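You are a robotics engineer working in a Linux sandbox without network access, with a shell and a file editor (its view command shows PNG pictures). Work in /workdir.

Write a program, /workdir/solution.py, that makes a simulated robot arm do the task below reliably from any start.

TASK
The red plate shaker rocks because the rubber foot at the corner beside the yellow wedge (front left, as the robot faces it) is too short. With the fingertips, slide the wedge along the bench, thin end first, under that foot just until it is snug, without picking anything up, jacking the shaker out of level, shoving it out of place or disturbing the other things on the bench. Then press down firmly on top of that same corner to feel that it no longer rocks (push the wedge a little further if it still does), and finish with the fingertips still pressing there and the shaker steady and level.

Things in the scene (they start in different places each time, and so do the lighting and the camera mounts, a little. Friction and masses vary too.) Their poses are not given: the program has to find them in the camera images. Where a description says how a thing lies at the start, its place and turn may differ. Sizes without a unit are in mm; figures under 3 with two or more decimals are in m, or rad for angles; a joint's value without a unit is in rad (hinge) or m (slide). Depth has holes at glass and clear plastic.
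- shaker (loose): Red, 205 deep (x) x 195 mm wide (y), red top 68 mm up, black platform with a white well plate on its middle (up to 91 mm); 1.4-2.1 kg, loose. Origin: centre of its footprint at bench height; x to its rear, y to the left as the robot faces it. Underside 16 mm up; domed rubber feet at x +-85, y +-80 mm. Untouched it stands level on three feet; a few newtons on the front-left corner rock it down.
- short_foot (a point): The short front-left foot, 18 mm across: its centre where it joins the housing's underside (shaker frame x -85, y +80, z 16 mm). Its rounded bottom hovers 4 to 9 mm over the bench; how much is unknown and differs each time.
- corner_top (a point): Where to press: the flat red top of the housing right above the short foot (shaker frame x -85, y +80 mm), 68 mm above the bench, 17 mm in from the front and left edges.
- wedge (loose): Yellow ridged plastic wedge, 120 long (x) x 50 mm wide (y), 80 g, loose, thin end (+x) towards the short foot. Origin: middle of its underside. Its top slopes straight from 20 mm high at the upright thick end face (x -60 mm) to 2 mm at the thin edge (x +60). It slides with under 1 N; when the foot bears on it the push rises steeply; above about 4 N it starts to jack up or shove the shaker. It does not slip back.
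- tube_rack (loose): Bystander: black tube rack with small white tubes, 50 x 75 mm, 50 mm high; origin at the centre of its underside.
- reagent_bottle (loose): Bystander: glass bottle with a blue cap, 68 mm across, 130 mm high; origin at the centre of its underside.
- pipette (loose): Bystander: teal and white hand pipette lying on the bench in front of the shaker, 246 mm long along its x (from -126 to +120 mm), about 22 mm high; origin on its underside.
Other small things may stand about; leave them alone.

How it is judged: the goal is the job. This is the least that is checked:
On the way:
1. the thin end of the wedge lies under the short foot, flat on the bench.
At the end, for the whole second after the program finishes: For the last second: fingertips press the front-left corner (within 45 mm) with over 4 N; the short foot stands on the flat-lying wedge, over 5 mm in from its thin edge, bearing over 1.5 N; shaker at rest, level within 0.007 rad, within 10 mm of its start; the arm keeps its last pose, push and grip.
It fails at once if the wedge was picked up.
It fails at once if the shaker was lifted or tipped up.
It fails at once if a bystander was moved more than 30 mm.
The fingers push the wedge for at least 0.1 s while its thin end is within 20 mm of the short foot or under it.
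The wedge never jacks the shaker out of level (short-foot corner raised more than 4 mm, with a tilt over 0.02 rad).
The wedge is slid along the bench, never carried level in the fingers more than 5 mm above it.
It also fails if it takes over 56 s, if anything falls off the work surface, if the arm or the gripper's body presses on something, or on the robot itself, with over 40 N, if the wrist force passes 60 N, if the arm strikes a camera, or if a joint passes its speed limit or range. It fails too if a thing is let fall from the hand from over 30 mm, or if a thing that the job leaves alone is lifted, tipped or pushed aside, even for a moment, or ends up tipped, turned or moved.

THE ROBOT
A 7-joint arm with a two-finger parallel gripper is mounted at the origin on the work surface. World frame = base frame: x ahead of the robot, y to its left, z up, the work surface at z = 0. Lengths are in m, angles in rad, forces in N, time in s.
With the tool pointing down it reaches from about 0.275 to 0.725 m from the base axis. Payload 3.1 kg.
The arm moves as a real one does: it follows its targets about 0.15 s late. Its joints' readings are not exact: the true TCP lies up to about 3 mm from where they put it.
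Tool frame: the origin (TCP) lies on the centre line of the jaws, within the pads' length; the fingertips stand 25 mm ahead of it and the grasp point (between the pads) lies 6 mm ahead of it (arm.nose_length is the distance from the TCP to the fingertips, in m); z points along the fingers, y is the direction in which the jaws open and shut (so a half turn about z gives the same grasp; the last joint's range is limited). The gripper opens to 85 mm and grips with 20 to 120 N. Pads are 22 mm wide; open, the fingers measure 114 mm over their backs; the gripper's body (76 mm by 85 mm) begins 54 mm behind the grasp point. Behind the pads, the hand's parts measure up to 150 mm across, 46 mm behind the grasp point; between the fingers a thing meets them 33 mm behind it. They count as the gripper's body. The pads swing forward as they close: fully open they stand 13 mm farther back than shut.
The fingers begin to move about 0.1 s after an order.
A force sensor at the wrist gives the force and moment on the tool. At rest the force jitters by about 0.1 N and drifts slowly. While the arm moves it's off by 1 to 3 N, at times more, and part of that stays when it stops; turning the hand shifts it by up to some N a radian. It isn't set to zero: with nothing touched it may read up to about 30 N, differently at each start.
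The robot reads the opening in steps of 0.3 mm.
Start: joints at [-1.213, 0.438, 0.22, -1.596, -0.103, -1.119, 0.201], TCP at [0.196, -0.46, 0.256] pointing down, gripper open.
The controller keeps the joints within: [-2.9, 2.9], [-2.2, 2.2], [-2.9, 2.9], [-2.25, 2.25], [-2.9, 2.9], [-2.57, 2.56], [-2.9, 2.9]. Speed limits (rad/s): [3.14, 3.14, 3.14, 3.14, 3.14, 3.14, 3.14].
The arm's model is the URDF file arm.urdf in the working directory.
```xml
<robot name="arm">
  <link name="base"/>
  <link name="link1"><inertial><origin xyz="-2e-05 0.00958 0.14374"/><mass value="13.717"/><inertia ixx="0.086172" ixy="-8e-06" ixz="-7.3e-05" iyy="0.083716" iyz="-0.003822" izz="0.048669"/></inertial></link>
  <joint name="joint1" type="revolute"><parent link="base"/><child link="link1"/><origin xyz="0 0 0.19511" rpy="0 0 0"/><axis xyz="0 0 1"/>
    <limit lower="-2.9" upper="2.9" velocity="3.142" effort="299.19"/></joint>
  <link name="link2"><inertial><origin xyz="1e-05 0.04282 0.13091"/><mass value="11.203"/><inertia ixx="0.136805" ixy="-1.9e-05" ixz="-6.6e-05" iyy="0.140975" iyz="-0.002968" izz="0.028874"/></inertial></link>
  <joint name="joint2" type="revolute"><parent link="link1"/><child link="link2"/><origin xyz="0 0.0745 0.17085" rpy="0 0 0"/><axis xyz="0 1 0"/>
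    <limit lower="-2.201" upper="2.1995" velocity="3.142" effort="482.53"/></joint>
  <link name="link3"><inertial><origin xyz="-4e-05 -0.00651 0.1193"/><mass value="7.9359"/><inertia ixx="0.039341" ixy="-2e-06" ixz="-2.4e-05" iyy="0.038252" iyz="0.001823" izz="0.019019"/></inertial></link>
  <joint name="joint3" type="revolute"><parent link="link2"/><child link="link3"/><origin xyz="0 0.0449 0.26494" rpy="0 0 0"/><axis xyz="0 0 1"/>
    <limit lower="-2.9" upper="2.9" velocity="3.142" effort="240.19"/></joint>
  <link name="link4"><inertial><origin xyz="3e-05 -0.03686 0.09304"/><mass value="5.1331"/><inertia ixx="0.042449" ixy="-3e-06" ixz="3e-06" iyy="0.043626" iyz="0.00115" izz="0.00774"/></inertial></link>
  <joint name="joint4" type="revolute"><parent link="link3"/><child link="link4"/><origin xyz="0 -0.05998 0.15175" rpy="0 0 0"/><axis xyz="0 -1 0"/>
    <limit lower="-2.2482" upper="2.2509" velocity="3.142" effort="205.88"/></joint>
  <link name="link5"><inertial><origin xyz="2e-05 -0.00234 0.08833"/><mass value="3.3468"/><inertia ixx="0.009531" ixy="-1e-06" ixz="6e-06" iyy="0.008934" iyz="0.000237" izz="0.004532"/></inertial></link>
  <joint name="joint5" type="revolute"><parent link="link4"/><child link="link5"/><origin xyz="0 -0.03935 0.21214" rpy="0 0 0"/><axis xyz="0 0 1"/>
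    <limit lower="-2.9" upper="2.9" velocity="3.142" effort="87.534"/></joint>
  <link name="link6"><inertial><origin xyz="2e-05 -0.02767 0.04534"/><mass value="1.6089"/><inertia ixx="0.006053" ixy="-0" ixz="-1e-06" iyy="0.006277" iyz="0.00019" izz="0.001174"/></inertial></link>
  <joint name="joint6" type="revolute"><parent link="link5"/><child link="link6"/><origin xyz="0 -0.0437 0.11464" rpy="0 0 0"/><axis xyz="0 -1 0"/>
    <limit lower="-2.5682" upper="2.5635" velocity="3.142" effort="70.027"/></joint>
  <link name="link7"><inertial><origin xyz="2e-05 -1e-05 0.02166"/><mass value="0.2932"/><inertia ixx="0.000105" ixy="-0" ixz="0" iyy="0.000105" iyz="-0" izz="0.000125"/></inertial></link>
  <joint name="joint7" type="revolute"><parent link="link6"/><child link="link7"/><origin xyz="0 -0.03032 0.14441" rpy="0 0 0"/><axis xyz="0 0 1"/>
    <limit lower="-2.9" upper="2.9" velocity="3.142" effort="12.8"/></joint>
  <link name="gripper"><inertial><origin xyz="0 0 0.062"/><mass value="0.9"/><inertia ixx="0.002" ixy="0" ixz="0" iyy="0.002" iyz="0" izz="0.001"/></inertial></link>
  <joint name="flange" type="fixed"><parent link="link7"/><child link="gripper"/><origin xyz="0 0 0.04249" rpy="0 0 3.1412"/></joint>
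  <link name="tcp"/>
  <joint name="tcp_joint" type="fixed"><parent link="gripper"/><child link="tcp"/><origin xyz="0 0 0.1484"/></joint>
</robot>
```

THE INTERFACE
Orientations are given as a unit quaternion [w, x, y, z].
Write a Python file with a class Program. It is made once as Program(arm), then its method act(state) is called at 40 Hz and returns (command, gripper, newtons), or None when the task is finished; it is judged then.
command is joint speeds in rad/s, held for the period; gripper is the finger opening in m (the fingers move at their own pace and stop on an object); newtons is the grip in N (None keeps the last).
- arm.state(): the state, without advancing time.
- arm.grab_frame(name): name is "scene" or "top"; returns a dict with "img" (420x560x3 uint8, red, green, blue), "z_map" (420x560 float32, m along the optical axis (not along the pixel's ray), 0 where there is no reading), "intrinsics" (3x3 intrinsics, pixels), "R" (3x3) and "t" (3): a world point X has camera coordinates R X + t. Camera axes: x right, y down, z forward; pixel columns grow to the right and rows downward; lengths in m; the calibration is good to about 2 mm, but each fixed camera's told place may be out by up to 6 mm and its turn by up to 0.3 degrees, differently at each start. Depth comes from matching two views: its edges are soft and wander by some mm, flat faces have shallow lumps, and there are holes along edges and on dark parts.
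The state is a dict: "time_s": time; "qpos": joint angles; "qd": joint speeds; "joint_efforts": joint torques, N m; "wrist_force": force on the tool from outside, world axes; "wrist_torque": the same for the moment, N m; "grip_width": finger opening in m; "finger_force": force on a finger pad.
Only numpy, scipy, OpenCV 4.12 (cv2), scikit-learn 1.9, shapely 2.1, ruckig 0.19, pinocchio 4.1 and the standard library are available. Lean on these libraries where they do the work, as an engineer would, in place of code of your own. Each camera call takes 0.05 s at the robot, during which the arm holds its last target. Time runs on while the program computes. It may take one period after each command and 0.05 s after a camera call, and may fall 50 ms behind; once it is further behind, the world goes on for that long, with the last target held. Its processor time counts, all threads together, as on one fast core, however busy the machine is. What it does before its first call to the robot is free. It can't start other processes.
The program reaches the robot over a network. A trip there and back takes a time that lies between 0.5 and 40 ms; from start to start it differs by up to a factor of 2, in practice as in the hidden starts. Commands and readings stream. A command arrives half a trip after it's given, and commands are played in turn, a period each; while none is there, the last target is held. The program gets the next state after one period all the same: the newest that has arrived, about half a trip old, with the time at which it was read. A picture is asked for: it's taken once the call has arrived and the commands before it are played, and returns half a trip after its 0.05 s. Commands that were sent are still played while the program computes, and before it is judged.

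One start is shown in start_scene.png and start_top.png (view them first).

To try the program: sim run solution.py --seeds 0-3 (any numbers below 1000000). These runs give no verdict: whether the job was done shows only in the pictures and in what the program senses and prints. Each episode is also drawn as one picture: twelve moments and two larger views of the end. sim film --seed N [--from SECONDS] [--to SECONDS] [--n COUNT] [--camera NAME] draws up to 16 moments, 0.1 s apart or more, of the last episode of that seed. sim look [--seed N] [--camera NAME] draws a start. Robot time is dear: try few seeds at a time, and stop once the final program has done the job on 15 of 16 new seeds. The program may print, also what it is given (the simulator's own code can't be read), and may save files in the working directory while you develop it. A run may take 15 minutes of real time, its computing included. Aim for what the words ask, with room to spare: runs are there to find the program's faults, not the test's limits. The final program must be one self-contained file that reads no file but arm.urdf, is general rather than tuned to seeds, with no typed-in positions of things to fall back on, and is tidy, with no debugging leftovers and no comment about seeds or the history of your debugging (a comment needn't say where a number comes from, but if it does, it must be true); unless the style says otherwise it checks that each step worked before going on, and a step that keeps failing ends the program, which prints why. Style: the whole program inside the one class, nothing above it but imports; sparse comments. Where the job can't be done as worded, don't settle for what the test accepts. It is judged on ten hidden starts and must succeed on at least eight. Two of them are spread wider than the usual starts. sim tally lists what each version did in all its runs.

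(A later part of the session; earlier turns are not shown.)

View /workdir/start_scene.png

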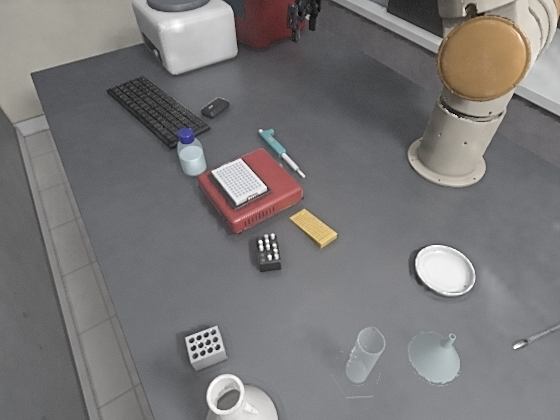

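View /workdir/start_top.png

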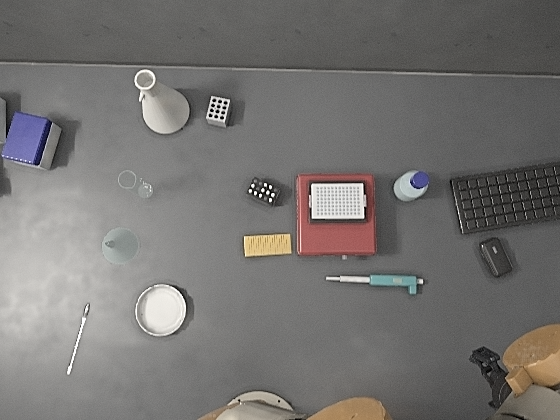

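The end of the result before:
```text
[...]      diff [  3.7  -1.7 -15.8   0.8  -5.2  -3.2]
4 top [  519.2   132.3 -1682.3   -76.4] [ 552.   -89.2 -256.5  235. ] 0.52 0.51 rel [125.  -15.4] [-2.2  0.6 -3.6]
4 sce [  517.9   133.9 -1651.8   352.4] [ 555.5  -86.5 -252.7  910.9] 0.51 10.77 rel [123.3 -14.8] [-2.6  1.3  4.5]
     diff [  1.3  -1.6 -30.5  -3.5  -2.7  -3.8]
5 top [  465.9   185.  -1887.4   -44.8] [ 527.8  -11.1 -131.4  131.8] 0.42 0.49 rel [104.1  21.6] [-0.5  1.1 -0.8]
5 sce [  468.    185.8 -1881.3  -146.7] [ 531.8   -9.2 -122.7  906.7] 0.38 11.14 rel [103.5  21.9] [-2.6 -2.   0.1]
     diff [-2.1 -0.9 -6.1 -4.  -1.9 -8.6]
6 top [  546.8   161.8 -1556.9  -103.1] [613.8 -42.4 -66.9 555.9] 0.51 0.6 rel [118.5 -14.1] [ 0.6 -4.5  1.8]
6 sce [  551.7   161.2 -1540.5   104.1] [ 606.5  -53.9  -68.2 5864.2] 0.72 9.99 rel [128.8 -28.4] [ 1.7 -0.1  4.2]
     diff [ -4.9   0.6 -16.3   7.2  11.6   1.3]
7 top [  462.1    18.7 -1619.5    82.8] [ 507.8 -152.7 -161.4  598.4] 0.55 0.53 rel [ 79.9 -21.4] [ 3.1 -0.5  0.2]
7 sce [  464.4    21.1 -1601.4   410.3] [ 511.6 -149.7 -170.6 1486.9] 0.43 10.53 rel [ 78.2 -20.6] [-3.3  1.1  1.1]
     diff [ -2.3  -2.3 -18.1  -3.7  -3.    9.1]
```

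```bash
cd /workdir; cat > solution.py <<'E'
import cv2
import numpy as np
import pinocchio as pin
from ruckig import InputParameter, Ruckig, Trajectory
from scipy.optimize import least_squares
from scipy.spatial import ConvexHull
from scipy.spatial.transform import Rotation


class Program:
    """Lines the wedge up, pushes it snug by feel, then presses the corner to test it.

    Steps are generators of joint speeds. Poses on the bench are (x, y, yaw).
    """

    DT = 0.025

    FOOT = (-0.085, 0.080)
    SHAKER_TOP = 0.068
    SHAKER_HULL = np.array([
        (sx * (0.1025 - dx), sy * (0.0975 - dy), z)
        for sx in (-1, 1) for sy in (-1, 1)
        for dx, dy, z in ((0, 0.004, 0.016), (0.004, 0, 0.016), (0, 0.004, 0.064),
                          (0.004, 0, 0.064), (0.004, 0.004, 0.068))])
    WEDGE_HULL = np.array([
        (x, y, z) for x, top in ((-0.06, 0.02), (0.06, 0.002))
        for y in (-0.025, 0.025) for z in (0, top)])
    WEDGE_LENGTH = 0.120
    WEDGE_WIDTH = 0.050
    WEDGE_SLOPE = 0.15
    WEDGE_CENTROID = -0.016
    PAD_HALF_WIDTH = 0.011

    HOVER_Z = 0.11
    SLIDE_Z = 0.006
    STRADDLE_OPENING = 0.074
    GUIDE_OPENING = 0.054
    PUSH_OPENING = 0.020

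    def __init__(self, arm):
        cv2.setNumThreads(1)
        self.arm = arm
        self.model = pin.buildModelFromUrdf("arm.urdf")
        self.data = self.model.createData()
        self.tcp = self.model.getFrameId("tcp")
        self.state = arm.state()
        self.q = np.array(self.state["qpos"])
        self.home = self.q.copy()
        self.tip = self.fingertips(self.q)
        self.yaw = 0.0
        self.opening = self.STRADDLE_OPENING
        self.steps = self.job()

    def act(self, state):
        self.state = state
        try:
            return next(self.steps), self.opening, 20.0
        except StopIteration:
            return None
        except RuntimeError as reason:
            print(f"Stopped: {reason}")
            return None

    # The job

    def job(self):
        wedge, shaker = self.survey()
        foot = self.to_world(shaker, self.FOOT)
        print(wedge, shaker, self.to_local(wedge, foot))
        if abs(self.to_local(wedge, foot)[1]) > 0.007:
            yield from self.line_up(wedge, foot)
            yield from self.stand_clear()
            wedge, shaker = self.survey()
            foot = self.to_world(shaker, self.FOOT)
            print(wedge, shaker, self.to_local(wedge, foot))
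        self.opening = self.PUSH_OPENING
        start = self.to_world(wedge, (-0.06 - 0.011 - 0.015, 0))
        yield from self.travel(start, wedge[2])
        yield from self.move(start, self.SLIDE_Z)
        yield from self.wait(0.6)
        self.mark = ("push", wedge, foot)
        d = np.array([np.cos(wedge[2]), np.sin(wedge[2]), 0])
        f0 = self.state["wrist_force"]
        while (foot - self.tip[:2]) @ d[:2] > 0.07 and (f0 - self.state["wrist_force"]) @ d < 4.5:
            yield self.servo(self.tip + d * 0.007 * self.DT)
        yield from self.wait(1)
        self.mark = ("move",)
        yield from self.move(self.tip[:2] - 0.01 * d[:2], self.SLIDE_Z)
        yield from self.move(self.tip[:2], self.HOVER_Z)
        yield from self.move(foot, self.HOVER_Z)
        yield from self.move(foot, 0.076)
        yield from self.wait(0.6)
        self.mark = ("press",)
        f0 = self.state["wrist_force"]
        while self.tip[2] > 0.055 and (self.state["wrist_force"] - f0)[2] < 10:
            yield self.servo(self.tip - [0, 0, 0.003 * self.DT])
        yield from self.wait(1.5)

    def line_up(self, wedge, foot):
        """Shifts the wedge sideways between parted fingers, which never squeeze it."""
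        offset = self.to_local(wedge, foot)[1]
        slack = np.sign(offset) * (self.GUIDE_OPENING - self.WEDGE_WIDTH) / 2
        start = self.to_world(wedge, (self.WEDGE_CENTROID, 0))
        end = self.to_world(wedge, (self.WEDGE_CENTROID, offset + slack))
        self.opening = self.STRADDLE_OPENING
        yield from self.travel(start, wedge[2])
        yield from self.move(start, 0.002)
        yield from self.wait(0.2)
        self.mark = ("line",)
        self.opening = self.GUIDE_OPENING
        yield from self.wait(0.6)
        yield from self.move(end, 0.002, speed=0.025)
        yield from self.wait(0.2)
        self.opening = self.STRADDLE_OPENING - 0.01
        yield from self.wait(0.4)
        self.mark = ("move",)
        yield from self.move(end, self.HOVER_Z)

    # Seeing

    def survey(self):
        """Wedge and shaker poses: their relation from above, their place from both cameras."""
        top, scene = self.view("top"), self.view("scene")
        shaker = self.find_shaker(top)
        foot = self.to_world(shaker, self.FOOT)
        wedge = self.find_wedge(top, foot)
        shift = np.r_[(self.find_wedge(scene, foot) - wedge)[:2] / 2, 0]
        return wedge + shift, shaker + shift

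    def view(self, name):
        """A frame whose camera pose is corrected so that the bench lies at z = 0."""
        frame = dict(self.arm.grab_frame(name))
        rows, cols = np.nonzero(frame["z_map"][::4, ::4])
        points = self.back_project(frame, 4 * rows, 4 * cols)
        points = points[np.abs(points[:, 2]) < 0.02]
        points = points[np.linalg.norm(points - np.median(points, axis=0), axis=1) < 0.55]
        basis = np.c_[points[:, :2], np.ones(len(points))]
        plane = least_squares(lambda c: basis @ c - points[:, 2], np.zeros(3),
                              loss="cauchy", f_scale=0.003).x
        centre = -frame["R"].T @ frame["t"]
        centre[2] -= plane @ [centre[0], centre[1], 1]
        frame["R"] = frame["R"] @ Rotation.from_rotvec([plane[1], -plane[0], 0]).as_matrix()
        frame["t"] = -frame["R"] @ centre
        frame["hsv"] = cv2.split(cv2.cvtColor(frame["img"], cv2.COLOR_RGB2HSV))
        return frame

    def find_shaker(self, frame):
        hue, sat, val = frame["hsv"]
        red = ((hue < 8) | (hue > 168)) & (sat > 60) & (val > 45)
        for points, outline in self.blobs(frame, red, self.SHAKER_TOP):
            centre, _, angle = cv2.minAreaRect(points[:, :2].astype(np.float32))
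            yaw = np.radians((angle + 45) % 90 - 45)
            pose = self.fit_outline(frame, outline, self.SHAKER_HULL, (*centre, yaw))
            if pose is not None:
                return pose
        return None

    def find_wedge(self, frame, foot):
        hue, sat, val = frame["hsv"]
        yellow = (hue > 14) & (hue < 34) & (sat > 55) & (val > 100)
        for points, outline in self.blobs(frame, yellow, 0.011):
            centre = np.median(points[:, :2], axis=0)
            axis = np.linalg.eigh(np.cov(points[:, :2].T))[1][:, 1]
            axis *= np.sign(axis @ (foot - centre))
            guess = (*centre, np.arctan2(axis[1], axis[0]))
            pose = self.fit_outline(frame, outline, self.WEDGE_HULL, guess)
            if pose is not None and np.linalg.norm(foot - centre) < 0.3:
                return pose
        return None

    def blobs(self, frame, mask, height):
        """World points and pixel outline of each patch near that height, largest first."""
        mask = cv2.morphologyEx(mask.astype(np.uint8), cv2.MORPH_CLOSE, np.ones((3, 3)))
        _, labels, stats, _ = cv2.connectedComponentsWithStats(mask)
        areas = stats[:, cv2.CC_STAT_AREA]
        for label in np.argsort(-areas[1:]) + 1:
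            if areas[label] < 300:
                return
            patch = (labels == label).astype(np.uint8)
            points = self.back_project(frame, *np.nonzero(patch * frame["z_map"]))
            points = points[np.abs(points[:, 2] - height) < 0.02]
            if len(points) > 0.4 * areas[label]:
                contours, _ = cv2.findContours(patch, cv2.RETR_EXTERNAL, cv2.CHAIN_APPROX_NONE)
                yield points, contours[0][:, 0].astype(float)

    @staticmethod
    def fit_outline(frame, outline, hull, guess):
        """The pose at which the hull's silhouette matches the outline, or None."""
        def pixel_errors(p):
            world = Rotation.from_euler("z", p[2]).apply(hull) + [p[0], p[1], 0]
            image = (world @ frame["R"].T + frame["t"]) @ frame["intrinsics"].T
            edges = ConvexHull(image[:, :2] / image[:, 2:]).equations
            return (outline @ edges[:, :2].T + edges[:, 2]).max(axis=1) + p[3]

        fit = least_squares(pixel_errors, [*guess, 0.3], loss="cauchy", f_scale=0.7,
                            x_scale=[0.002, 0.002, 0.02, 1])
        matches = np.mean(np.abs(fit.fun) < 1.5) > 0.6 and abs(fit.x[3]) < 2
        return fit.x[:3] if matches else None

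    @staticmethod
    def back_project(frame, rows, cols):
        rays = np.c_[cols, rows, np.ones(len(rows))] @ np.linalg.inv(frame["intrinsics"]).T
        return (rays * frame["z_map"][rows, cols, None] - frame["t"]) @ frame["R"]

    @staticmethod
    def to_world(pose, point):
        c, s = np.cos(pose[2]), np.sin(pose[2])
        return pose[:2] + np.array([[c, -s], [s, c]]) @ point

    @staticmethod
    def to_local(pose, point):
        c, s = np.cos(pose[2]), np.sin(pose[2])
        return np.array([[c, s], [-s, c]]) @ (point - pose[:2])

    # Moving

    def fingertips(self, q):
        pin.framesForwardKinematics(self.model, self.data, np.asarray(q))
        return self.data.oMf[self.tcp].act(np.array([0, 0, self.arm.nose_length]))

    def solve(self, tip, yaw, q):
        """Joints near q with the fingertips at tip; the hand leans out a little at full reach."""
        radius = np.hypot(tip[0], tip[1])
        lean = np.clip((radius - 0.70) / 0.4, 0, 0.15) * np.array([tip[1], -tip[0], 0]) / radius
        turn = (Rotation.from_rotvec(lean) * Rotation.from_euler("xz", [np.pi, yaw])).as_matrix()
        goal = tip - turn[:, 2] * self.arm.nose_length
        for _ in range(100):
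            jac = pin.computeFrameJacobian(self.model, self.data, q, self.tcp,
                                           pin.LOCAL_WORLD_ALIGNED)
            now = pin.updateFramePlacement(self.model, self.data, self.tcp)
            error = np.r_[goal - now.translation, pin.log3(turn @ now.rotation.T)]
            if np.linalg.norm(error) < 1e-6:
                if np.all(np.abs(q) < self.model.upperPositionLimit - 0.05):
                    return q
                break
            step = jac.T @ np.linalg.solve(jac @ jac.T + 1e-5 * np.eye(6), error)
            q = q + step * min(1, 0.2 / np.abs(step).max())
        raise RuntimeError(f"cannot reach {np.round(tip, 3)}")

    def command(self, q):
        speeds = np.clip((q - self.q) / self.DT, -2.0, 2.0)
        self.q = self.q + speeds * self.DT
        return speeds

    def servo(self, tip):
        self.tip = tip
        return self.command(self.solve(tip, self.yaw, self.q))

    def wait(self, seconds):
        for _ in range(round(seconds / self.DT)):
            yield np.zeros(7)

    def ramp(self, distance, speed, acceleration):
        """Share of a jerk-limited rest-to-rest move that is done after each period."""
        if distance < 1e-6:
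            return
        plan, path = InputParameter(1), Trajectory(1)
        plan.target_position = [distance]
        plan.max_velocity = [speed]
        plan.max_acceleration = [acceleration]
        plan.max_jerk = [6 * acceleration]
        Ruckig(1).calculate(plan, path)
        for t in np.arange(self.DT, path.duration + self.DT, self.DT):
            yield path.at_time(min(t, path.duration))[0][0] / distance

    def move(self, xy, z, speed=0.15):
        start = self.tip
        line = np.r_[xy, z] - start
        for share in self.ramp(np.linalg.norm(line), speed, 0.5):
            yield self.servo(start + share * line)

    def move_joints(self, goal):
        start = self.q
        for share in self.ramp(np.abs(goal - start).max(), 1.2, 2.5):
            yield self.command(start + share * (goal - start))
        self.tip = self.fingertips(self.q)

    def travel(self, xy, yaw):
        """Swings in at the starting height with the jaws across yaw, then drops to a hover."""
        home_tip = self.fingertips(self.home)
        near = self.home.copy()
        near[0] += np.arctan2(xy[1], xy[0]) - np.arctan2(home_tip[1], home_tip[0])
        high = np.r_[xy * min(1, 0.66 / np.linalg.norm(xy)), home_tip[2]]
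        pin.framesForwardKinematics(self.model, self.data, near)
        tool_x = self.data.oMf[self.tcp].rotation[:2, 0]
        self.yaw = yaw if tool_x @ [np.cos(yaw), np.sin(yaw)] > 0 else yaw + np.pi
        yield from self.move_joints(self.solve(high, self.yaw, near))
        yield from self.move(xy, self.HOVER_Z, speed=0.25)

    def stand_clear(self):
        """Goes back to the starting pose, out of both cameras' way."""
        xy = self.tip[:2]
        yield from self.move(xy * min(1, 0.66 / np.linalg.norm(xy)), self.fingertips(self.home)[2], speed=0.25)
        yield from self.move_joints(self.home)
E
cat > devtail.py <<'E'

import pickle
_P=Program
class Program(_P):
    mark=("move",)
    def __init__(s,arm):
        s.log=[];s.frames=[];super().__init__(arm)
    def view(s,n):
        f=super().view(n);s.frames.append(f);return f
    def act(s,st):
        r=super().act(st)
        s.log.append(dict(st,mark=s.mark,cmd=s.fingertips(s.q),tip=s.fingertips(st['qpos']),qc=s.q.copy()))
        if r is None:
            n="data/log_%d.pkl"%int(abs(s.log[0]['wrist_force'][0])*1e5);pickle.dump((s.log,s.frames),open(n,'wb'));print(n)
        return r
E
cat > run.sh <<'E'
cat solution.py devtail.py $2 > dev.py; sim run dev.py --seeds $1 | tee last.txt
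E
python3 -c "import matplotlib; print(matplotlib.__version__)"; bash run.sh 7
```

```text
seed 7: ran (36.01 s)
  peaks (forces smoothed over 0.04 s; joint_speed as a share of its limit): {'wrist_N': 16.73, 'joint_speed': 0.38}
  printed:
    [ 0.46335481  0.01993016 -1.61848551] [ 0.50901278 -0.15120743 -0.15997132] [ 0.07974628 -0.02173667]
    [ 0.43925923  0.02075783 -1.61473335] [ 0.50934842 -0.15105794 -0.16285144] [0.07905247 0.00265921]
    data/log_165143.pkl
seed 7 drawn, picture: /workdir/pics/film_9_7.png
1 run
Traceback (most recent call last):
  File "<string>", line 1, in <module>
    import matplotlib; print(matplotlib.__version__)
    ^^^^^^^^^^^^^^^^^
ModuleNotFoundError: No module named 'matplotlib'
```

View /workdir/pics/film_9_7.png

```bash
cd /workdir; cat > dump.py <<'E'
import pickle,sys,numpy as np
np.set_printoptions(precision=2,suppress=True,linewidth=200,floatmode='fixed',sign=' ')
L,_=pickle.load(open(sys.argv[1],'rb'));f0=L[0]['wrist_force'];t0=L[0]['wrist_torque']
for i,l in enumerate(L):
    if i%(12 if l['mark'][0]=='move' else 5)==0:print('%.2f'%l['time_s'],l['mark'][0],l['tip']*1e3,(l['tip']-l['cmd'])*1e3,l['wrist_force']-f0,(l['wrist_torque']-t0)/.17,'%.1f %.1f'%(l['grip_width']*1e3,l['finger_force']))
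E
python3 dump.py data/log_165143.pkl
```

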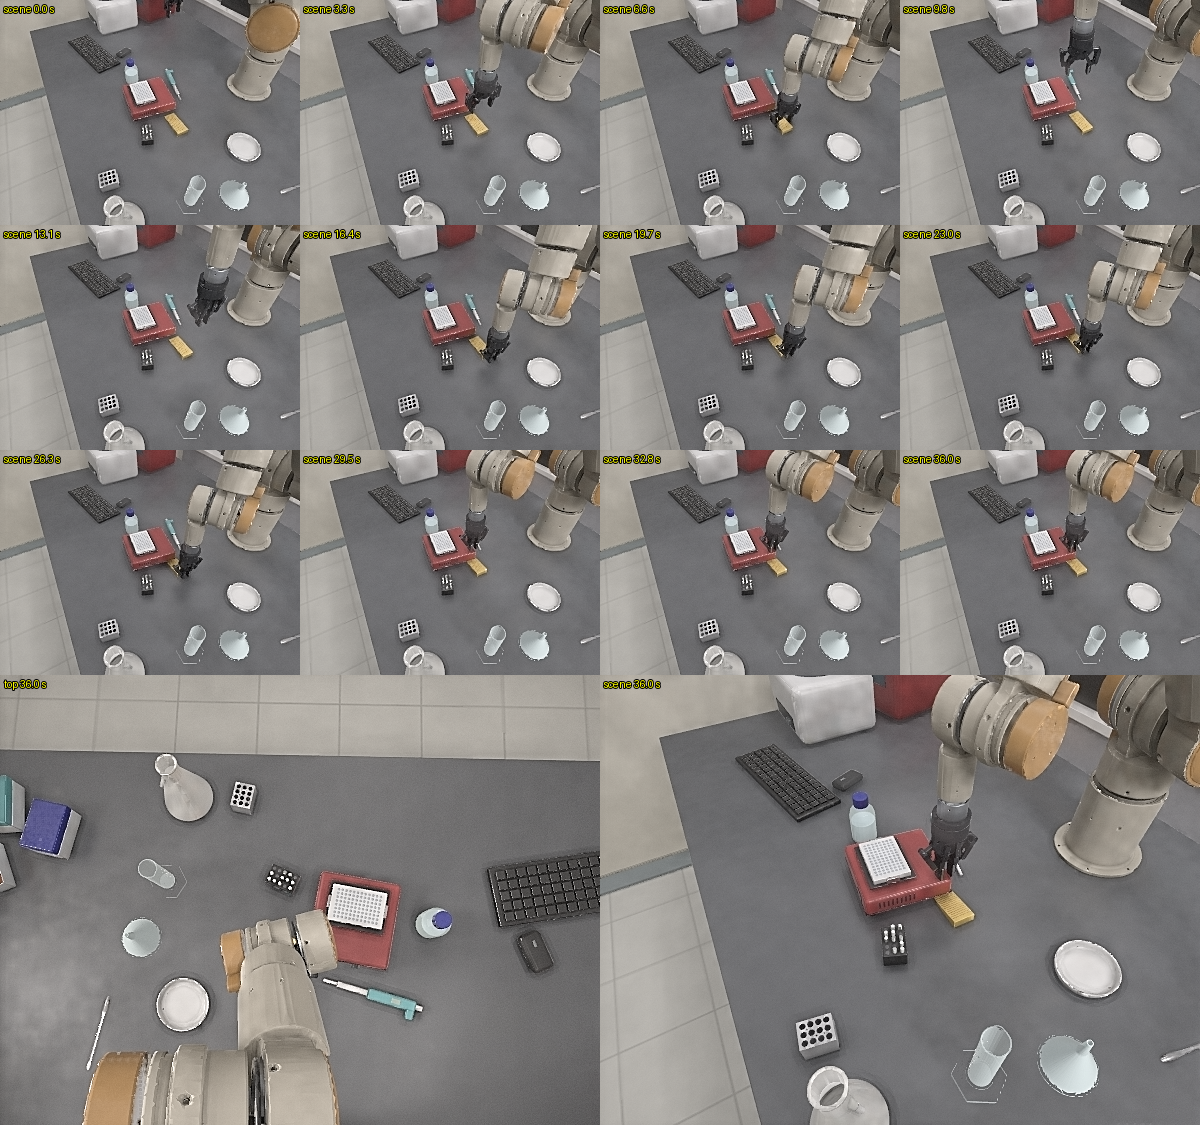

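```text
0.00 move [ 194.86 -457.21  229.38] [-0.02 -0.01  0.00] [ 0.00  0.00  0.00] [ 0.00  0.00  0.00] 85.4 0.0
0.41 move [ 197.01 -456.30  229.85] [-28.40 -15.36   0.60] [-1.04 -0.07 -0.22] [-0.24  0.67 -0.06] 74.0 0.0
0.71 move [ 262.95 -419.56  231.21] [-64.68 -57.13   2.30] [-2.91 -0.90  0.20] [-0.32  0.52 -0.08] 74.0 0.0
1.01 move [ 373.23 -314.02  231.23] [-46.74 -81.06   2.36] [-3.35 -2.57 -0.29] [ 0.06  0.11  0.01] 74.0 0.0
1.31 move [ 446.98 -173.64  231.49] [-17.42 -89.15   2.39] [-5.32  0.08  1.46] [ 0.14  0.34  0.37] 74.0 0.0
1.61 move [470.90 -31.57 232.09] [  4.83 -50.24   2.75] [-5.60 -0.80  0.09] [ 0.60  0.64  0.72] 74.0 0.0
1.91 move [ 467.36   32.23  232.35] [ 3.24 -3.68  2.97] [-4.55 -0.22 -0.98] [ 0.43  0.89  0.82] 74.0 0.0
2.21 move [ 468.13   34.50  230.78] [ 4.01 -1.41 16.58] [-5.91 -1.58 -0.23] [-0.20  0.95  0.82] 74.0 0.0
2.51 move [ 468.70   36.74  196.94] [  4.58   0.83  36.68] [-4.61 -1.54  0.12] [-0.11  0.92  0.87] 74.0 0.0
2.81 move [ 467.97   36.86  139.35] [  3.85   0.95  23.17] [-5.56 -1.76 -1.42] [-0.04  0.87  0.90] 74.0 0.0
3.11 move [ 467.72   36.40  113.03] [ 3.61  0.49  3.09] [-5.11 -2.04 -0.45] [-0.09  0.88  0.83] 74.0 0.0
3.41 move [ 468.90   36.02  108.75] [  4.78   0.11  17.04] [-6.03 -1.51  1.25] [-0.08  0.89  0.84] 74.0 0.0
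3.71 move [ 468.03   35.82   74.07] [ 3.91 -0.09 26.57] [-4.27 -1.83  0.27] [-0.09  0.86  0.88] 74.0 0.0
4.01 move [ 467.81   36.10   28.99] [  3.70   0.19  20.53] [-4.82 -1.34 -0.19] [-0.08  0.82  0.84] 74.0 0.0
4.31 move [ 466.47   35.93    3.62] [ 2.36  0.02  1.62] [-5.37 -1.53 -0.17] [-0.07  0.89  0.84] 74.0 0.0
4.48 line [ 467.45   35.79    3.32] [ 3.33 -0.13  1.32] [-5.19 -1.44 -0.11] [-0.05  0.83  0.84] 74.0 0.0
4.61 line [ 467.55   35.71    3.33] [ 3.44 -0.21  1.33] [-5.49 -1.28 -0.31] [-0.08  0.85  0.87] 72.7 0.0
4.73 line [ 467.64   35.66    3.33] [ 3.52 -0.25  1.33] [-4.22 -0.86  0.20] [ 0.12  0.26  0.89] 55.3 0.0
4.86 line [ 467.44   35.61    3.14] [ 3.32 -0.30  1.14] [-5.35 -1.34  0.02] [-0.02  0.76  0.82] 54.1 0.0
4.98 line [ 467.18   35.60    2.84] [ 3.06 -0.31  0.84] [-5.30 -1.44  0.40] [-0.09  0.81  0.85] 54.1 0.0
5.11 line [ 467.35   35.59    2.86] [ 3.30 -0.32  0.86] [-5.31 -1.45 -0.02] [-0.06  0.90  0.81] 54.1 0.0
5.23 line [ 467.82   35.67    3.00] [ 5.80 -0.34  1.00] [-5.40 -1.33  0.14] [-0.02  0.87  0.84] 54.1 0.0
5.36 line [ 468.78   36.24    3.11] [ 9.87  0.08  1.11] [-5.32 -1.87 -0.39] [-0.09  0.88  0.84] 54.1 0.0
5.48 line [ 465.53   36.39    2.05] [ 9.74  0.08  0.05] [-4.95 -1.32 -0.38] [ 0.02  0.64  0.86] 54.1 0.0
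5.61 line [ 460.03   36.09    0.87] [ 7.37 -0.37 -1.13] [-5.42 -1.48 -1.27] [-0.13  0.83  0.88] 54.1 0.1
5.73 line [ 457.80   36.19    2.01] [ 8.26 -0.42  0.01] [-5.20 -1.54  0.15] [-0.06  0.67  0.85] 54.1 0.1
5.86 line [ 454.82   36.46    2.69] [ 8.40 -0.30  0.69] [-5.58 -1.26  0.51] [-0.08  0.71  0.89] 54.1 0.1
5.98 line [ 451.69   36.63    2.91] [ 8.39 -0.27  0.91] [-5.57 -2.05 -0.07] [-0.08  0.71  0.82] 54.1 0.1
6.11 line [ 448.54   36.84    2.99] [ 7.86 -0.19  0.99] [-5.14 -1.77 -0.26] [-0.07  0.70  0.86] 54.1 0.1
6.23 line [ 445.54   36.96    3.01] [ 5.13 -0.08  1.01] [-5.88 -1.01  0.06] [-0.06  0.82  0.80] 54.1 0.1
6.36 line [ 444.52   37.05    3.05] [ 4.11  0.00  1.05] [-5.44 -1.49  0.15] [-0.19  0.78  0.85] 54.1 0.1
6.48 line [ 444.58   37.11    3.03] [ 4.17  0.06  1.03] [-5.46 -1.36  0.15] [-0.09  0.87  0.87] 54.1 0.0
6.61 line [ 444.44   37.06    3.00] [ 4.04  0.02  1.00] [-5.27 -1.47  0.48] [-0.09  0.87  0.86] 62.2 0.0
6.73 line [ 444.40   37.04    2.99] [ 3.99  0.00  0.99] [-5.33 -1.57  0.16] [-0.11  0.85  0.85] 64.0 0.0
7.01 move [ 444.34   37.04    3.00] [ 3.93  0.00 -2.98] [-5.26 -1.50 -0.30] [-0.04  0.88  0.85] 64.0 0.0
7.31 move [ 444.08   38.84   19.47] [  3.67   1.79 -22.53] [-4.98 -1.34 -0.04] [ 0.02  0.88  0.87] 64.0 0.0
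7.61 move [ 441.89   37.24   62.52] [  1.48   0.20 -24.22] [-5.39 -0.90  0.08] [-0.09  0.86  0.86] 64.0 0.0
7.91 move [ 441.82   36.96  102.66] [ 1.41 -0.09 -7.01] [-5.52 -1.23  0.39] [-0.06  0.94  0.82] 64.0 0.0
8.21 move [ 442.89   36.91  110.81] [ 2.48 -0.13 -3.17] [-5.59 -1.49 -0.30] [-0.11  0.86  0.84] 64.0 0.0
8.51 move [ 442.92   36.93  127.61] [  2.51  -0.11 -26.04] [-5.59 -1.16 -0.29] [-0.09  0.88  0.84] 64.0 0.0
8.81 move [ 443.59   36.69  181.59] [  3.18  -0.36 -28.35] [-5.57 -1.79  0.72] [-0.06  0.86  0.83] 64.0 0.0
9.11 move [ 444.02   36.80  225.39] [ 3.61 -0.24 -3.90] [-5.06 -1.51 -0.69] [-0.04  0.88  0.85] 64.0 0.0
9.41 move [ 443.18   36.48  230.88] [  0.81  10.50   1.48] [-5.76 -0.98 -0.12] [ 0.06  0.88  0.87] 64.0 0.0
9.71 move [ 450.47    0.10  234.09] [  2.69  62.81   4.56] [-5.35  1.59 -0.71] [ 0.56  0.88  0.78] 64.0 0.0
10.01 move [ 445.88 -123.35  233.85] [ 28.41  85.09   4.32] [-3.19  3.09  0.40] [ 0.24  0.46  0.42] 64.0 0.0
10.31 move [ 393.95 -268.89  233.51] [ 56.49  73.86   4.08] [-3.44  3.84 -1.77] [ 0.13  0.21  0.12] 64.0 0.0
10.61 move [ 295.22 -392.12  233.16] [ 60.85  41.70   3.79] [-2.11 -1.20  2.04] [-0.23  0.26 -0.10] 64.0 0.0
10.91 move [ 210.56 -452.65  232.92] [ 15.45   4.43   3.54] [-2.08  0.32 -0.25] [-0.28  0.61 -0.01] 64.0 0.0
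11.32 move [ 196.57 -459.79  231.67] [-12.25  -9.78   2.31] [-0.23 -0.16 -0.17] [ 0.01  0.06 -0.05] 52.0 0.0
11.62 move [ 239.25 -434.18  229.01] [-68.55 -54.27  -0.25] [-3.03 -0.44  1.25] [-0.35  0.66 -0.05] 19.9 0.0
11.93 move [ 362.97 -323.65  229.04] [-58.22 -99.15  -0.22] [ 0.90  0.03  1.11] [-0.14 -0.02 -0.03] 19.9 0.0
12.22 move [ 450.10 -150.63  229.46] [ -13.53 -109.99    0.11] [-1.56  1.60  1.84] [ 0.12  0.14  0.29] 19.9 0.0
12.53 move [ 462.94   24.51  229.99] [ 13.81 -60.82   0.61] [-5.23 -0.53 -0.94] [ 0.78  0.62  0.71] 19.9 0.0
12.82 move [ 446.83  102.05  230.22] [ 3.79 -4.62  0.85] [-5.71  0.33  0.38] [ 0.44  1.00  0.84] 19.9 0.0
13.12 move [ 446.84  105.58  229.25] [ 3.80 -1.09 15.04] [-5.72 -1.74  0.32] [-0.18  0.89  0.86] 19.9 0.0
13.43 move [ 447.72  108.36  197.54] [  4.68   1.69  37.28] [-6.01 -1.99 -0.51] [-0.09  0.92  0.83] 19.9 0.0
13.72 move [ 447.06  108.30  139.91] [  4.02   1.62  23.72] [-5.78 -2.26 -1.76] [-0.12  0.92  0.82] 19.9 0.0
14.03 move [ 446.72  107.77  113.29] [ 3.69  1.10  3.35] [-5.67 -1.27 -0.66] [-0.08  0.88  0.85] 19.9 0.0
14.32 move [ 447.81  107.59  108.77] [  4.77   0.92  17.07] [-5.96 -1.54  0.38] [-0.11  0.88  0.83] 19.9 0.0
14.62 move [ 446.98  107.28   74.10] [  3.94   0.60  26.60] [-5.40 -1.12 -1.10] [-0.09  0.88  0.86] 19.9 0.0
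14.93 move [ 446.61  107.50   29.28] [  3.58   0.83  18.69] [-5.94 -0.56  1.96] [-0.07  0.82  0.80] 19.9 0.0
15.22 move [ 445.95  107.25    7.43] [ 2.91  0.57  1.43] [-5.20 -1.75 -0.30] [-0.14  0.86  0.83] 19.9 0.0
15.53 move [ 446.89  107.20    7.40] [ 3.85  0.52  1.40] [-5.60 -1.45 -0.22] [-0.10  0.89  0.83] 19.9 0.0
15.85 push [ 446.58  107.05    6.97] [ 3.57  1.07  0.97] [-5.39 -1.27 -0.08] [-0.04  0.86  0.88] 19.9 0.0
15.97 push [ 446.58  107.05    6.96] [ 3.61  1.94  0.96] [-5.54 -1.46  0.09] [-0.09  0.88  0.86] 19.9 0.0
16.10 push [ 446.90  107.32    6.96] [ 3.97  3.09  0.96] [-5.74 -1.50  0.14] [-0.04  0.86  0.86] 19.9 0.0
16.23 push [ 447.04  107.08    6.99] [ 4.15  3.73  0.99] [-5.74 -1.71 -0.43] [-0.14  0.92  0.85] 19.9 0.0
16.35 push [ 447.29  106.46    6.98] [ 4.44  3.98  0.98] [-5.50 -1.49 -0.96] [ 0.02  0.79  0.88] 19.9 0.0
16.48 push [ 446.51  104.42    6.64] [ 3.70  2.82  0.64] [-5.28 -1.84 -0.25] [-0.09  0.92  0.87] 19.9 0.0
16.60 push [ 446.33  102.92    6.46] [ 3.56  2.19  0.46] [-5.38 -1.50 -0.08] [-0.09  0.86  0.84] 19.9 0.0
16.73 push [ 446.15  101.77    6.31] [ 3.41  1.92  0.31] [-5.23 -1.27 -0.05] [-0.12  0.88  0.84] 19.9 0.0
16.85 push [ 446.09  100.49    6.24] [ 3.40  1.51  0.24] [-5.39 -1.90  0.05] [-0.13  0.86  0.82] 19.9 0.0
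16.98 push [ 445.90   99.59    6.10] [ 3.24  1.48  0.10] [-5.43 -1.50 -0.28] [-0.08  0.83  0.86] 19.9 0.0
17.10 push [ 445.72   98.75    5.97] [ 3.10  1.52 -0.03] [-5.18 -1.44 -0.30] [-0.10  0.85  0.84] 19.9 0.0
17.23 push [ 445.95   97.98    6.35] [ 3.37  1.62  0.35] [-5.52 -1.30  0.33] [-0.11  0.78  0.85] 19.9 0.0
17.35 push [ 446.37   97.19    6.82] [ 3.83  1.71  0.82] [-5.20 -1.48  0.07] [-0.08  0.83  0.83] 19.9 0.0
17.48 push [ 446.37   96.39    6.93] [ 3.86  1.78  0.93] [-5.66 -1.99 -0.18] [-0.10  0.88  0.89] 19.9 0.0
17.60 push [ 446.37   95.28    7.02] [ 3.90  1.54  1.02] [-5.38 -1.63 -0.15] [-0.10  0.85  0.89] 19.9 0.0
17.73 push [ 446.32   94.44    7.03] [ 3.89  1.58  1.03] [-5.55 -1.38 -0.21] [-0.07  0.87  0.86] 19.9 0.0
17.85 push [ 446.40   93.57    7.07] [ 4.01  1.58  1.07] [-5.55 -1.25 -0.73] [-0.09  0.85  0.82] 19.9 0.0
17.98 push [ 446.31   92.76    7.05] [ 3.96  1.64  1.05] [-5.09 -1.18 -0.08] [-0.05  0.90  0.84] 19.9 0.0
18.10 push [ 446.25   91.94    7.04] [ 3.94  1.70  1.04] [-5.37 -1.27 -0.14] [-0.06  0.87  0.82] 19.9 0.0
18.23 push [ 446.20   91.18    7.03] [ 3.93  1.81  1.03] [-5.39 -1.12  0.38] [ 0.21  0.92  0.84] 19.9 0.1
18.35 push [ 446.25   90.25    7.04] [ 4.02  1.76  1.04] [-5.56 -1.03 -0.23] [ 0.18  0.86  0.83] 19.9 0.1
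18.48 push [ 446.17   89.07    7.07] [ 3.97  1.46  1.07] [-5.65 -1.50 -0.21] [ 0.11  0.84  0.86] 19.9 0.1
18.60 push [ 446.12   88.29    7.06] [ 3.96  1.54  1.06] [-5.33 -1.35 -0.37] [ 0.15  0.87  0.85] 19.9 0.1
18.73 push [ 446.09   87.46    7.06] [ 3.97  1.59  1.06] [-5.64 -1.34 -0.05] [ 0.17  0.89  0.83] 19.9 0.1
18.85 push [ 446.09   86.58    7.06] [ 4.01  1.59  1.06] [-4.92 -1.24  0.50] [ 0.16  0.84  0.85] 19.9 0.1
18.98 push [ 446.05   85.79    7.05] [ 4.00  1.66  1.05] [-5.52 -1.09 -0.03] [ 0.20  0.83  0.90] 19.9 0.1
19.10 push [ 445.97   84.95    7.05] [ 3.97  1.70  1.05] [-4.65 -1.75  0.05] [ 0.14  0.81  0.89] 19.9 0.1
19.23 push [ 445.95   84.06    7.04] [ 3.98  1.69  1.04] [-5.21 -1.49 -0.23] [ 0.12  0.85  0.82] 19.9 0.1
19.35 push [ 445.87   82.86    7.04] [ 3.94  1.36  1.04] [-5.28 -1.18 -0.42] [ 0.08  0.87  0.86] 19.9 0.1
19.48 push [ 445.84   82.07    7.05] [ 3.95  1.45  1.05] [-5.39 -1.17 -0.42] [ 0.17  0.85  0.82] 19.9 0.1
19.60 push [ 445.79   81.26    7.04] [ 3.94  1.51  1.04] [-5.21 -1.08 -0.29] [ 0.19  0.84  0.86] 19.9 0.1
19.73 push [ 445.82   80.35    7.05] [ 4.01  1.47  1.05] [-5.28 -1.25 -0.36] [ 0.13  0.86  0.82] 19.9 0.1
19.85 push [ 445.77   79.53    7.05] [ 3.99  1.53  1.05] [-5.34 -1.11 -0.21] [ 0.16  0.83  0.89] 19.9 0.1
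19.98 push [ 445.71   78.71    7.04] [ 3.98  1.59  1.04] [-5.41 -1.23 -0.13] [ 0.20  0.86  0.84] 19.9 0.1
20.10 push [ 445.68   77.86    7.04] [ 3.98  1.60  1.04] [-5.80 -0.94  0.32] [ 0.16  0.89  0.78] 19.9 0.1
20.23 push [ 445.68   76.97    7.04] [ 4.02  1.59  1.04] [-5.16 -0.61  0.36] [ 0.21  0.85  0.85] 19.9 0.1
20.35 push [ 445.62   76.15    7.04] [ 4.00  1.65  1.04] [-5.30 -0.93  0.05] [ 0.21  0.84  0.83] 19.9 0.1
20.48 push [ 445.53   75.16    7.03] [ 3.95  1.53  1.03] [-5.86 -1.22 -0.03] [ 0.17  0.82  0.86] 19.9 0.1
20.60 push [ 445.50   74.06    7.03] [ 3.96  1.30  1.03] [-5.27 -1.41  0.15] [ 0.16  0.87  0.81] 19.9 0.1
20.73 push [ 445.48   73.24    7.04] [ 3.98  1.36  1.04] [-5.49 -1.16 -0.23] [ 0.10  0.82  0.86] 19.9 0.1
20.85 push [ 445.42   72.41    7.04] [ 3.96  1.40  1.04] [-5.19 -1.23  0.12] [ 0.16  0.84  0.84] 19.9 0.1
20.98 push [ 445.39   71.56    7.04] [ 3.96  1.42  1.04] [-5.28 -1.35 -0.03] [ 0.17  0.93  0.80] 19.9 0.1
21.10 push [ 445.41   70.67    7.04] [ 4.01  1.41  1.04] [-5.55 -1.40  0.06] [ 0.15  0.85  0.85] 19.9 0.1
21.23 push [ 445.36   69.85    7.04] [ 4.00  1.46  1.04] [-5.32 -1.10  0.10] [ 0.16  0.84  0.89] 19.9 0.1
21.35 push [ 445.30   69.01    7.04] [ 3.98  1.50  1.04] [-5.48 -1.02  0.25] [ 0.22  0.87  0.88] 19.9 0.1
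21.48 push [ 445.30   68.07    7.04] [ 4.02  1.44  1.04] [-5.72 -1.41  0.23] [ 0.17  0.84  0.84] 19.9 0.1
21.60 push [ 445.25   67.24    7.03] [ 4.01  1.48  1.03] [-5.56 -1.35  0.11] [ 0.20  0.85  0.89] 19.9 0.1
21.73 push [ 445.19   66.41    7.03] [ 3.99  1.52  1.03] [-5.25 -1.65  0.15] [ 0.26  0.80  0.85] 19.9 0.1
21.85 push [ 445.16   65.50    7.03] [ 4.00  1.49  1.03] [-5.29 -1.35  0.38] [ 0.19  0.90  0.86] 19.9 0.1
21.98 push [ 445.14   64.64    7.02] [ 4.01  1.50  1.02] [-5.52 -0.99  0.08] [ 0.16  0.81  0.81] 19.9 0.1
22.10 push [ 445.08   63.79    7.03] [ 4.00  1.52  1.03] [-5.05 -1.22  0.30] [ 0.20  0.82  0.87] 19.9 0.1
22.23 push [ 445.02   62.94    7.02] [ 3.97  1.55  1.02] [-5.58 -0.69  0.13] [ 0.20  0.86  0.83] 19.9 0.1
22.35 push [ 445.00   61.87    7.03] [ 4.00  1.35  1.03] [-5.27 -1.15  0.01] [ 0.13  0.82  0.85] 19.9 0.1
22.48 push [ 444.92   60.88    7.03] [ 3.95  1.24  1.03] [-5.52 -1.46  0.04] [ 0.15  0.86  0.86] 19.9 0.1
22.60 push [ 444.88   60.04    7.03] [ 3.95  1.27  1.03] [-5.61 -1.50  0.13] [ 0.15  0.88  0.87] 19.9 0.1
22.73 push [ 444.89   59.10    7.04] [ 4.00  1.20  1.04] [-5.22 -1.33 -0.19] [ 0.13  0.80  0.84] 19.9 0.1
22.85 push [ 444.85   58.27    7.05] [ 4.00  1.24  1.05] [-5.49 -0.84 -0.02] [ 0.15  0.84  0.85] 19.9 0.1
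22.98 push [ 444.79   57.40    7.04] [ 3.97  1.25  1.04] [-5.54 -1.51 -0.02] [ 0.18  0.84  0.87] 19.9 0.1
23.10 push [ 444.79   56.49    7.04] [ 4.01  1.22  1.04] [-5.41 -1.23 -0.34] [ 0.13  0.86  0.88] 19.9 0.1
23.23 push [ 444.77   55.64    7.04] [ 4.03  1.24  1.04] [-5.27 -0.85  0.27] [ 0.16  0.84  0.88] 19.9 0.1
23.35 push [ 444.69   54.76    7.04] [ 3.99  1.24  1.04] [-5.28 -1.43  0.03] [ 0.20  0.84  0.88] 19.9 0.1
23.48 push [ 444.66   53.86    7.04] [ 4.00  1.21  1.04] [-5.57 -1.18 -0.32] [ 0.15  0.90  0.88] 19.9 0.1
23.60 push [ 444.64   52.97    7.04] [ 4.01  1.19  1.04] [-5.35 -1.18  0.09] [ 0.19  0.84  0.89] 19.9 0.1
23.73 push [ 444.58   52.12    7.04] [ 4.00  1.21  1.04] [-5.46 -1.19  0.21] [ 0.36  0.82  0.86] 19.9 0.2
23.85 push [ 444.58   51.34    7.04] [ 4.03  1.31  1.04] [-5.35 -0.75 -0.06] [ 0.75  0.84  0.87] 19.9 0.4
23.98 push [ 444.58   50.48    7.03] [ 4.08  1.33  1.03] [-5.40 -0.19  0.00] [ 1.33  0.89  0.86] 19.9 0.6
24.10 push [ 444.58   49.71    7.04] [ 4.11  1.42  1.04] [-5.35 -0.07 -0.07] [ 1.93  0.85  0.92] 19.9 0.8
24.23 push [ 444.57   48.89    7.05] [ 4.13  1.48  1.05] [-5.21  0.73  0.47] [ 2.70  0.90  0.90] 19.9 1.1
24.35 push [ 444.56   48.02    7.04] [ 4.17  1.49  1.04] [-5.27  1.43  0.63] [ 3.44  0.87  0.90] 19.9 1.5
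24.48 push [ 444.54   47.23    7.04] [ 4.18  1.57  1.04] [-5.46  1.86  0.51] [ 4.17  0.84  0.92] 19.9 1.8
24.60 push [ 444.50   46.40    7.04] [ 4.18  1.61  1.04] [-5.47  2.48  0.62] [ 5.01  0.93  0.90] 19.9 2.1
24.73 push [ 444.46   45.49    7.03] [ 4.15  0.88  1.03] [-5.58  2.39  0.48] [ 4.99  0.83  0.90] 19.9 2.1
24.85 push [ 444.44   45.10    7.03] [ 4.13  0.49  1.03] [-5.41  4.05  1.14] [ 6.42  0.78  0.90] 19.9 2.7
24.98 push [ 444.46   45.08    7.03] [ 4.15  0.47  1.03] [-5.35  3.96  1.19] [ 6.51  0.81  0.88] 19.9 2.7
25.10 push [ 444.44   45.07    7.03] [ 4.14  0.47  1.03] [-5.17  3.82  1.27] [ 6.52  0.72  0.92] 19.9 2.7
25.23 push [ 444.43   45.07    7.03] [ 4.12  0.46  1.03] [-5.18  4.01  1.25] [ 6.49  0.78  0.88] 19.9 2.7
25.35 push [ 444.44   45.07    7.03] [ 4.13  0.46  1.03] [-5.23  3.83  1.17] [ 6.48  0.81  0.89] 19.9 2.7
25.48 push [ 444.44   45.07    7.03] [ 4.13  0.46  1.03] [-5.40  4.04  1.46] [ 6.53  0.81  0.92] 19.9 2.7
25.60 push [ 444.45   45.07    7.03] [ 4.14  0.46  1.03] [-5.33  3.86  1.09] [ 6.52  0.79  0.90] 19.9 2.7
25.73 move [ 444.43   45.06    7.02] [ 4.10 -0.05  1.02] [-5.25  3.76  1.15] [ 6.51  0.78  0.93] 19.9 2.7
26.02 move [ 443.82   45.62    7.02] [ 3.08 -8.78  1.02] [-5.21 -2.03 -0.53] [-0.46  0.94  0.88] 19.9 0.0
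26.32 move [ 445.01   53.48    7.64] [ 4.26 -1.12 -3.96] [-5.61 -1.12  0.06] [-0.00  0.76  0.87] 19.9 0.0
26.62 move [ 444.16   56.63   26.37] [  3.41   2.03 -23.38] [-4.98 -1.73  0.93] [-0.07  0.86  0.86] 19.9 0.0
26.93 move [ 443.98   55.43   70.77] [  3.24   0.83 -22.84] [-4.45 -2.15 -0.61] [-0.12  0.88  0.86] 19.9 0.0
27.23 move [ 444.71   55.39  107.23] [ 3.97  0.79 -2.74] [-4.24 -1.85  0.10] [-0.10  0.86  0.82] 19.9 0.0
27.52 move [ 443.85   54.32  110.98] [ 3.26  7.24  0.98] [-5.19 -1.04 -0.15] [ 0.03  0.86  0.83] 19.9 0.0
27.82 move [ 445.88   33.73  112.30] [  6.10  26.62   2.30] [-4.09 -0.48  0.75] [ 0.29  0.58  0.87] 19.9 0.0
28.12 move [443.65 -12.24 112.07] [  4.78  25.19   2.07] [-6.00 -1.82 -0.11] [-0.07  0.85  0.82] 19.9 0.0
28.43 move [441.29 -51.92 112.58] [ 2.85  6.24  2.58] [-6.19 -1.66 -0.13] [-0.32  0.91  0.84] 19.9 0.0
28.73 move [442.06 -58.57 111.97] [ 3.62 -0.24  7.54] [-5.47 -1.05 -0.39] [ 0.03  0.83  0.83] 19.9 0.0
29.02 move [443.72 -60.95  95.06] [ 5.28 -2.62 15.68] [-5.33 -1.91 -0.13] [-0.09  0.83  0.86] 19.9 0.0
29.32 move [441.91 -59.14  77.55] [ 3.47 -0.80  1.55] [-5.50 -1.52 -0.04] [-0.04  0.87  0.87] 19.9 0.0
29.62 move [442.29 -59.15  77.43] [ 3.85 -0.81  1.43] [-5.60 -1.49  0.04] [-0.07  0.87  0.82] 19.9 0.0
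29.85 press [442.24 -59.14  77.42] [ 3.80 -0.80  1.50] [-5.52 -1.52  0.14] [-0.05  0.88  0.89] 19.9 0.0
29.98 press [442.22 -59.15  77.40] [ 3.78 -0.82  1.85] [-5.50 -1.55 -0.15] [-0.04  0.91  0.86] 19.9 0.0
30.10 press [442.34 -59.17  77.24] [ 3.90 -0.83  2.07] [-5.62 -1.12 -0.12] [-0.09  0.84  0.83] 19.9 0.0
30.23 press [442.13 -59.13  76.61] [ 3.68 -0.79  1.81] [-5.58 -1.10  0.06] [-0.02  0.89  0.85] 19.9 0.0
30.35 press [442.09 -59.13  76.19] [ 3.64 -0.79  1.77] [-5.74 -1.66 -0.20] [-0.11  0.90  0.87] 19.9 0.0
30.48 press [442.12 -59.13  75.84] [ 3.68 -0.80  1.79] [-5.33 -1.64  0.07] [-0.08  0.83  0.87] 19.9 0.0
30.60 press [442.12 -59.14  75.46] [ 3.67 -0.80  1.79] [-5.60 -1.43  0.04] [-0.07  0.90  0.85] 19.9 0.0
30.73 press [442.11 -59.13  75.08] [ 3.66 -0.80  1.78] [-5.69 -1.29  0.29] [-0.05  0.90  0.85] 19.9 0.0
30.85 press [442.13 -59.13  74.71] [ 3.68 -0.79  1.78] [-5.45 -1.67 -0.05] [-0.10  0.89  0.84] 19.9 0.0
30.98 press [442.11 -59.13  74.33] [ 3.66 -0.79  1.78] [-5.60 -1.27 -0.33] [-0.10  0.87  0.86] 19.9 0.0
31.10 press [442.12 -59.13  73.96] [ 3.68 -0.79  1.78] [-5.29 -1.65 -0.26] [-0.07  0.86  0.82] 19.9 0.0
31.23 press [442.12 -59.11  73.57] [ 3.68 -0.78  1.77] [-5.51 -1.59 -0.02] [-0.04  0.87  0.82] 19.9 0.0
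31.35 press [442.12 -59.14  73.20] [ 3.67 -0.80  1.78] [-5.31 -1.56  0.06] [-0.11  0.88  0.86] 19.9 0.0
31.48 press [442.12 -59.13  72.82] [ 3.68 -0.79  1.77] [-5.30 -1.46 -0.06] [-0.06  0.88  0.86] 19.9 0.0
31.60 press [442.13 -59.12  72.45] [ 3.69 -0.79  1.77] [-5.51 -1.81  0.09] [-0.06  0.87  0.85] 19.9 0.0
31.73 press [442.13 -59.13  72.07] [ 3.68 -0.80  1.77] [-5.35 -1.50 -0.00] [-0.06  0.86  0.84] 19.9 0.0
31.85 press [442.13 -59.12  71.69] [ 3.68 -0.79  1.77] [-5.41 -1.39 -0.13] [-0.06  0.84  0.85] 19.9 0.0
31.98 press [442.13 -59.13  71.32] [ 3.69 -0.79  1.77] [-5.61 -1.47 -0.06] [-0.08  0.84  0.86] 19.9 0.0
32.10 press [442.14 -59.14  70.95] [ 3.69 -0.81  1.77] [-5.41 -1.55  0.16] [-0.10  0.88  0.85] 19.9 0.0
32.23 press [442.15 -59.13  70.57] [ 3.70 -0.79  1.77] [-5.42 -1.55 -0.02] [-0.08  0.88  0.88] 19.9 0.0
32.35 press [442.12 -59.12  70.19] [ 3.68 -0.79  1.76] [-5.45 -1.58  0.08] [-0.04  0.88  0.86] 19.9 0.0
32.48 press [442.12 -59.13  69.80] [ 3.67 -0.79  1.75] [-5.43 -1.07  0.15] [-0.05  0.87  0.87] 19.9 0.0
32.60 press [442.14 -59.12  69.43] [ 3.70 -0.79  1.76] [-5.57 -1.37 -0.11] [-0.07  0.86  0.88] 19.9 0.0
32.73 press [442.14 -59.14  69.06] [ 3.69 -0.80  1.76] [-5.54 -1.35 -0.11] [-0.09  0.93  0.85] 19.9 0.0
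32.85 press [442.14 -59.13  68.69] [ 3.69 -0.80  1.76] [-5.35 -1.62  0.06] [-0.09  0.89  0.89] 19.9 0.0
32.98 press [442.14 -59.14  68.35] [ 3.70 -0.80  1.80] [-5.64 -1.02  2.06] [ 0.46  1.48  0.82] 19.9 1.0
33.10 press [442.14 -59.13  68.14] [ 3.70 -0.80  1.96] [-6.99 -0.12  7.07] [ 1.60  2.97  0.83] 19.9 3.5
33.23 press [442.17 -59.10  67.97] [ 3.73 -0.77  2.02] [-8.12  0.87 12.22] [ 2.88  4.37  0.81] 19.9 6.1
33.35 press [442.20 -59.08  67.84] [ 3.76 -0.75  1.89] [-8.99  1.36 15.70] [ 3.69  5.33  0.85] 19.9 7.8
33.48 press [442.19 -59.09  67.83] [ 3.74 -0.76  1.88] [-8.86  1.72 16.09] [ 3.72  5.51  0.79] 19.9 8.0
33.60 press [442.18 -59.09  67.82] [ 3.74 -0.76  1.87] [-9.09  1.77 16.21] [ 3.75  5.49  0.87] 19.9 8.0
33.73 press [442.19 -59.09  67.83] [ 3.74 -0.76  1.88] [-9.06  1.59 16.05] [ 3.73  5.51  0.85] 19.9 8.0
33.85 press [442.19 -59.09  67.83] [ 3.74 -0.75  1.88] [-9.11  1.41 16.23] [ 3.75  5.51  0.83] 19.9 8.0
33.98 press [442.19 -59.10  67.83] [ 3.75 -0.76  1.88] [-9.07  1.58 15.89] [ 3.75  5.53  0.83] 19.9 8.0
34.10 press [442.20 -59.10  67.83] [ 3.75 -0.76  1.88] [-9.09  1.40 16.12] [ 3.80  5.55  0.84] 19.9 8.0
34.23 press [442.20 -59.08  67.83] [ 3.76 -0.75  1.88] [-9.00  1.56 16.29] [ 3.80  5.56  0.81] 19.9 8.0
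34.35 press [442.21 -59.11  67.84] [ 3.76 -0.77  1.89] [-8.82  1.65 16.22] [ 3.76  5.51  0.79] 19.9 8.0
34.48 press [442.20 -59.10  67.83] [ 3.76 -0.77  1.88] [-8.97  1.57 16.22] [ 3.78  5.54  0.87] 19.9 8.0
34.60 press [442.21 -59.10  67.84] [ 3.76 -0.76  1.89] [-8.86  1.74 16.13] [ 3.75  5.51  0.85] 19.9 8.0
```

```bash
cd /workdir; cat > v4.py <<'E'
import pickle,numpy as np
from solution import Program
np.set_printoptions(precision=0,suppress=True,linewidth=200)
class A:
    nose_length=.025
    def state(s):return dict(qpos=[-1.213,0.438,0.22,-1.596,-0.103,-1.119,0.201])
    def grab_frame(s,n):return s.f[n][0]
for i in range(8):
    a=A();a.f=pickle.load(open(f'data/s{i}.pkl','rb'));p=Program(a)
    t=p.view('top');s=p.find_shaker(t);foot=p.to_world(s,p.FOOT);w=p.find_wedge(t,foot)
    X=p.back_project(t,*np.nonzero(t['z_map']));X=X[X[:,2]>.012]
    L=np.array([p.to_local(s,x) for x in X[:,:2]]);k=(X[:,2]>.03)&(L[:,1]>.118)&(L[:,1]<.29)&(abs(L[:,0])<.12)
    Wl=np.array([p.to_local(w,x) for x in X[k,:2]])
    pp=(L[:,0]<-.122)&(L[:,0]>-.25)&(abs(L[:,1])<.16)
    print(i,'wedge',p.to_local(s,w[:2])*1e3,round(w[2]-s[2]+np.pi/2,2),'rack',L[k].min(0)*1e3,L[k].max(0)*1e3,'rack lat',round(Wl[:,1].min()*1e3),'off',round(p.to_local(w,foot)[1]*1e3),'pip',L[pp].max(0)*1e3)
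E
python3 v4.py; sim look --seed 100 --camera top; sim look --help
```

```text
0 wedge [-73. 194.] 0.01 rack [ 58. 181.] [116. 263.] rack lat 131 off -14 pip [-146.   -4.]
1 wedge [-84. 206.] 0.02 rack [ 30. 176.] [ 80. 247.] rack lat 114 off -3 pip [-156.  -23.]
2 wedge [-78. 172.] -0.1 rack [ 46. 165.] [101. 243.] rack lat 123 off 2 pip [-151.    9.]
3 wedge [-87. 189.] 0.09 rack [ 32. 157.] [ 82. 232.] rack lat 116 off -8 pip [-149.   16.]
4 wedge [-88. 205.] 0.15 rack [ 47. 190.] [ 97. 259.] rack lat 132 off -16 pip [-144.   -6.]
5 wedge [-87. 186.] -0.18 rack [ 69. 170.] [116. 246.] rack lat 149 off 21 pip [-155.   23.]
6 wedge [-81. 200.] 0.08 rack [ 23. 136.] [ 92. 213.] rack lat 101 off -13 pip [-160.   27.]
7 wedge [-72. 162.] 0.12 rack [ 41. 147.] [101. 228.] rack lat 113 off -22 pip [-151.   26.]
picture: /workdir/pics/look_1.png
usage: sim look [-h] [--seed SEED] [--camera CAMERA]

options:
  -h, --help       show this help message and exit
  --seed SEED
  --camera CAMERA
```

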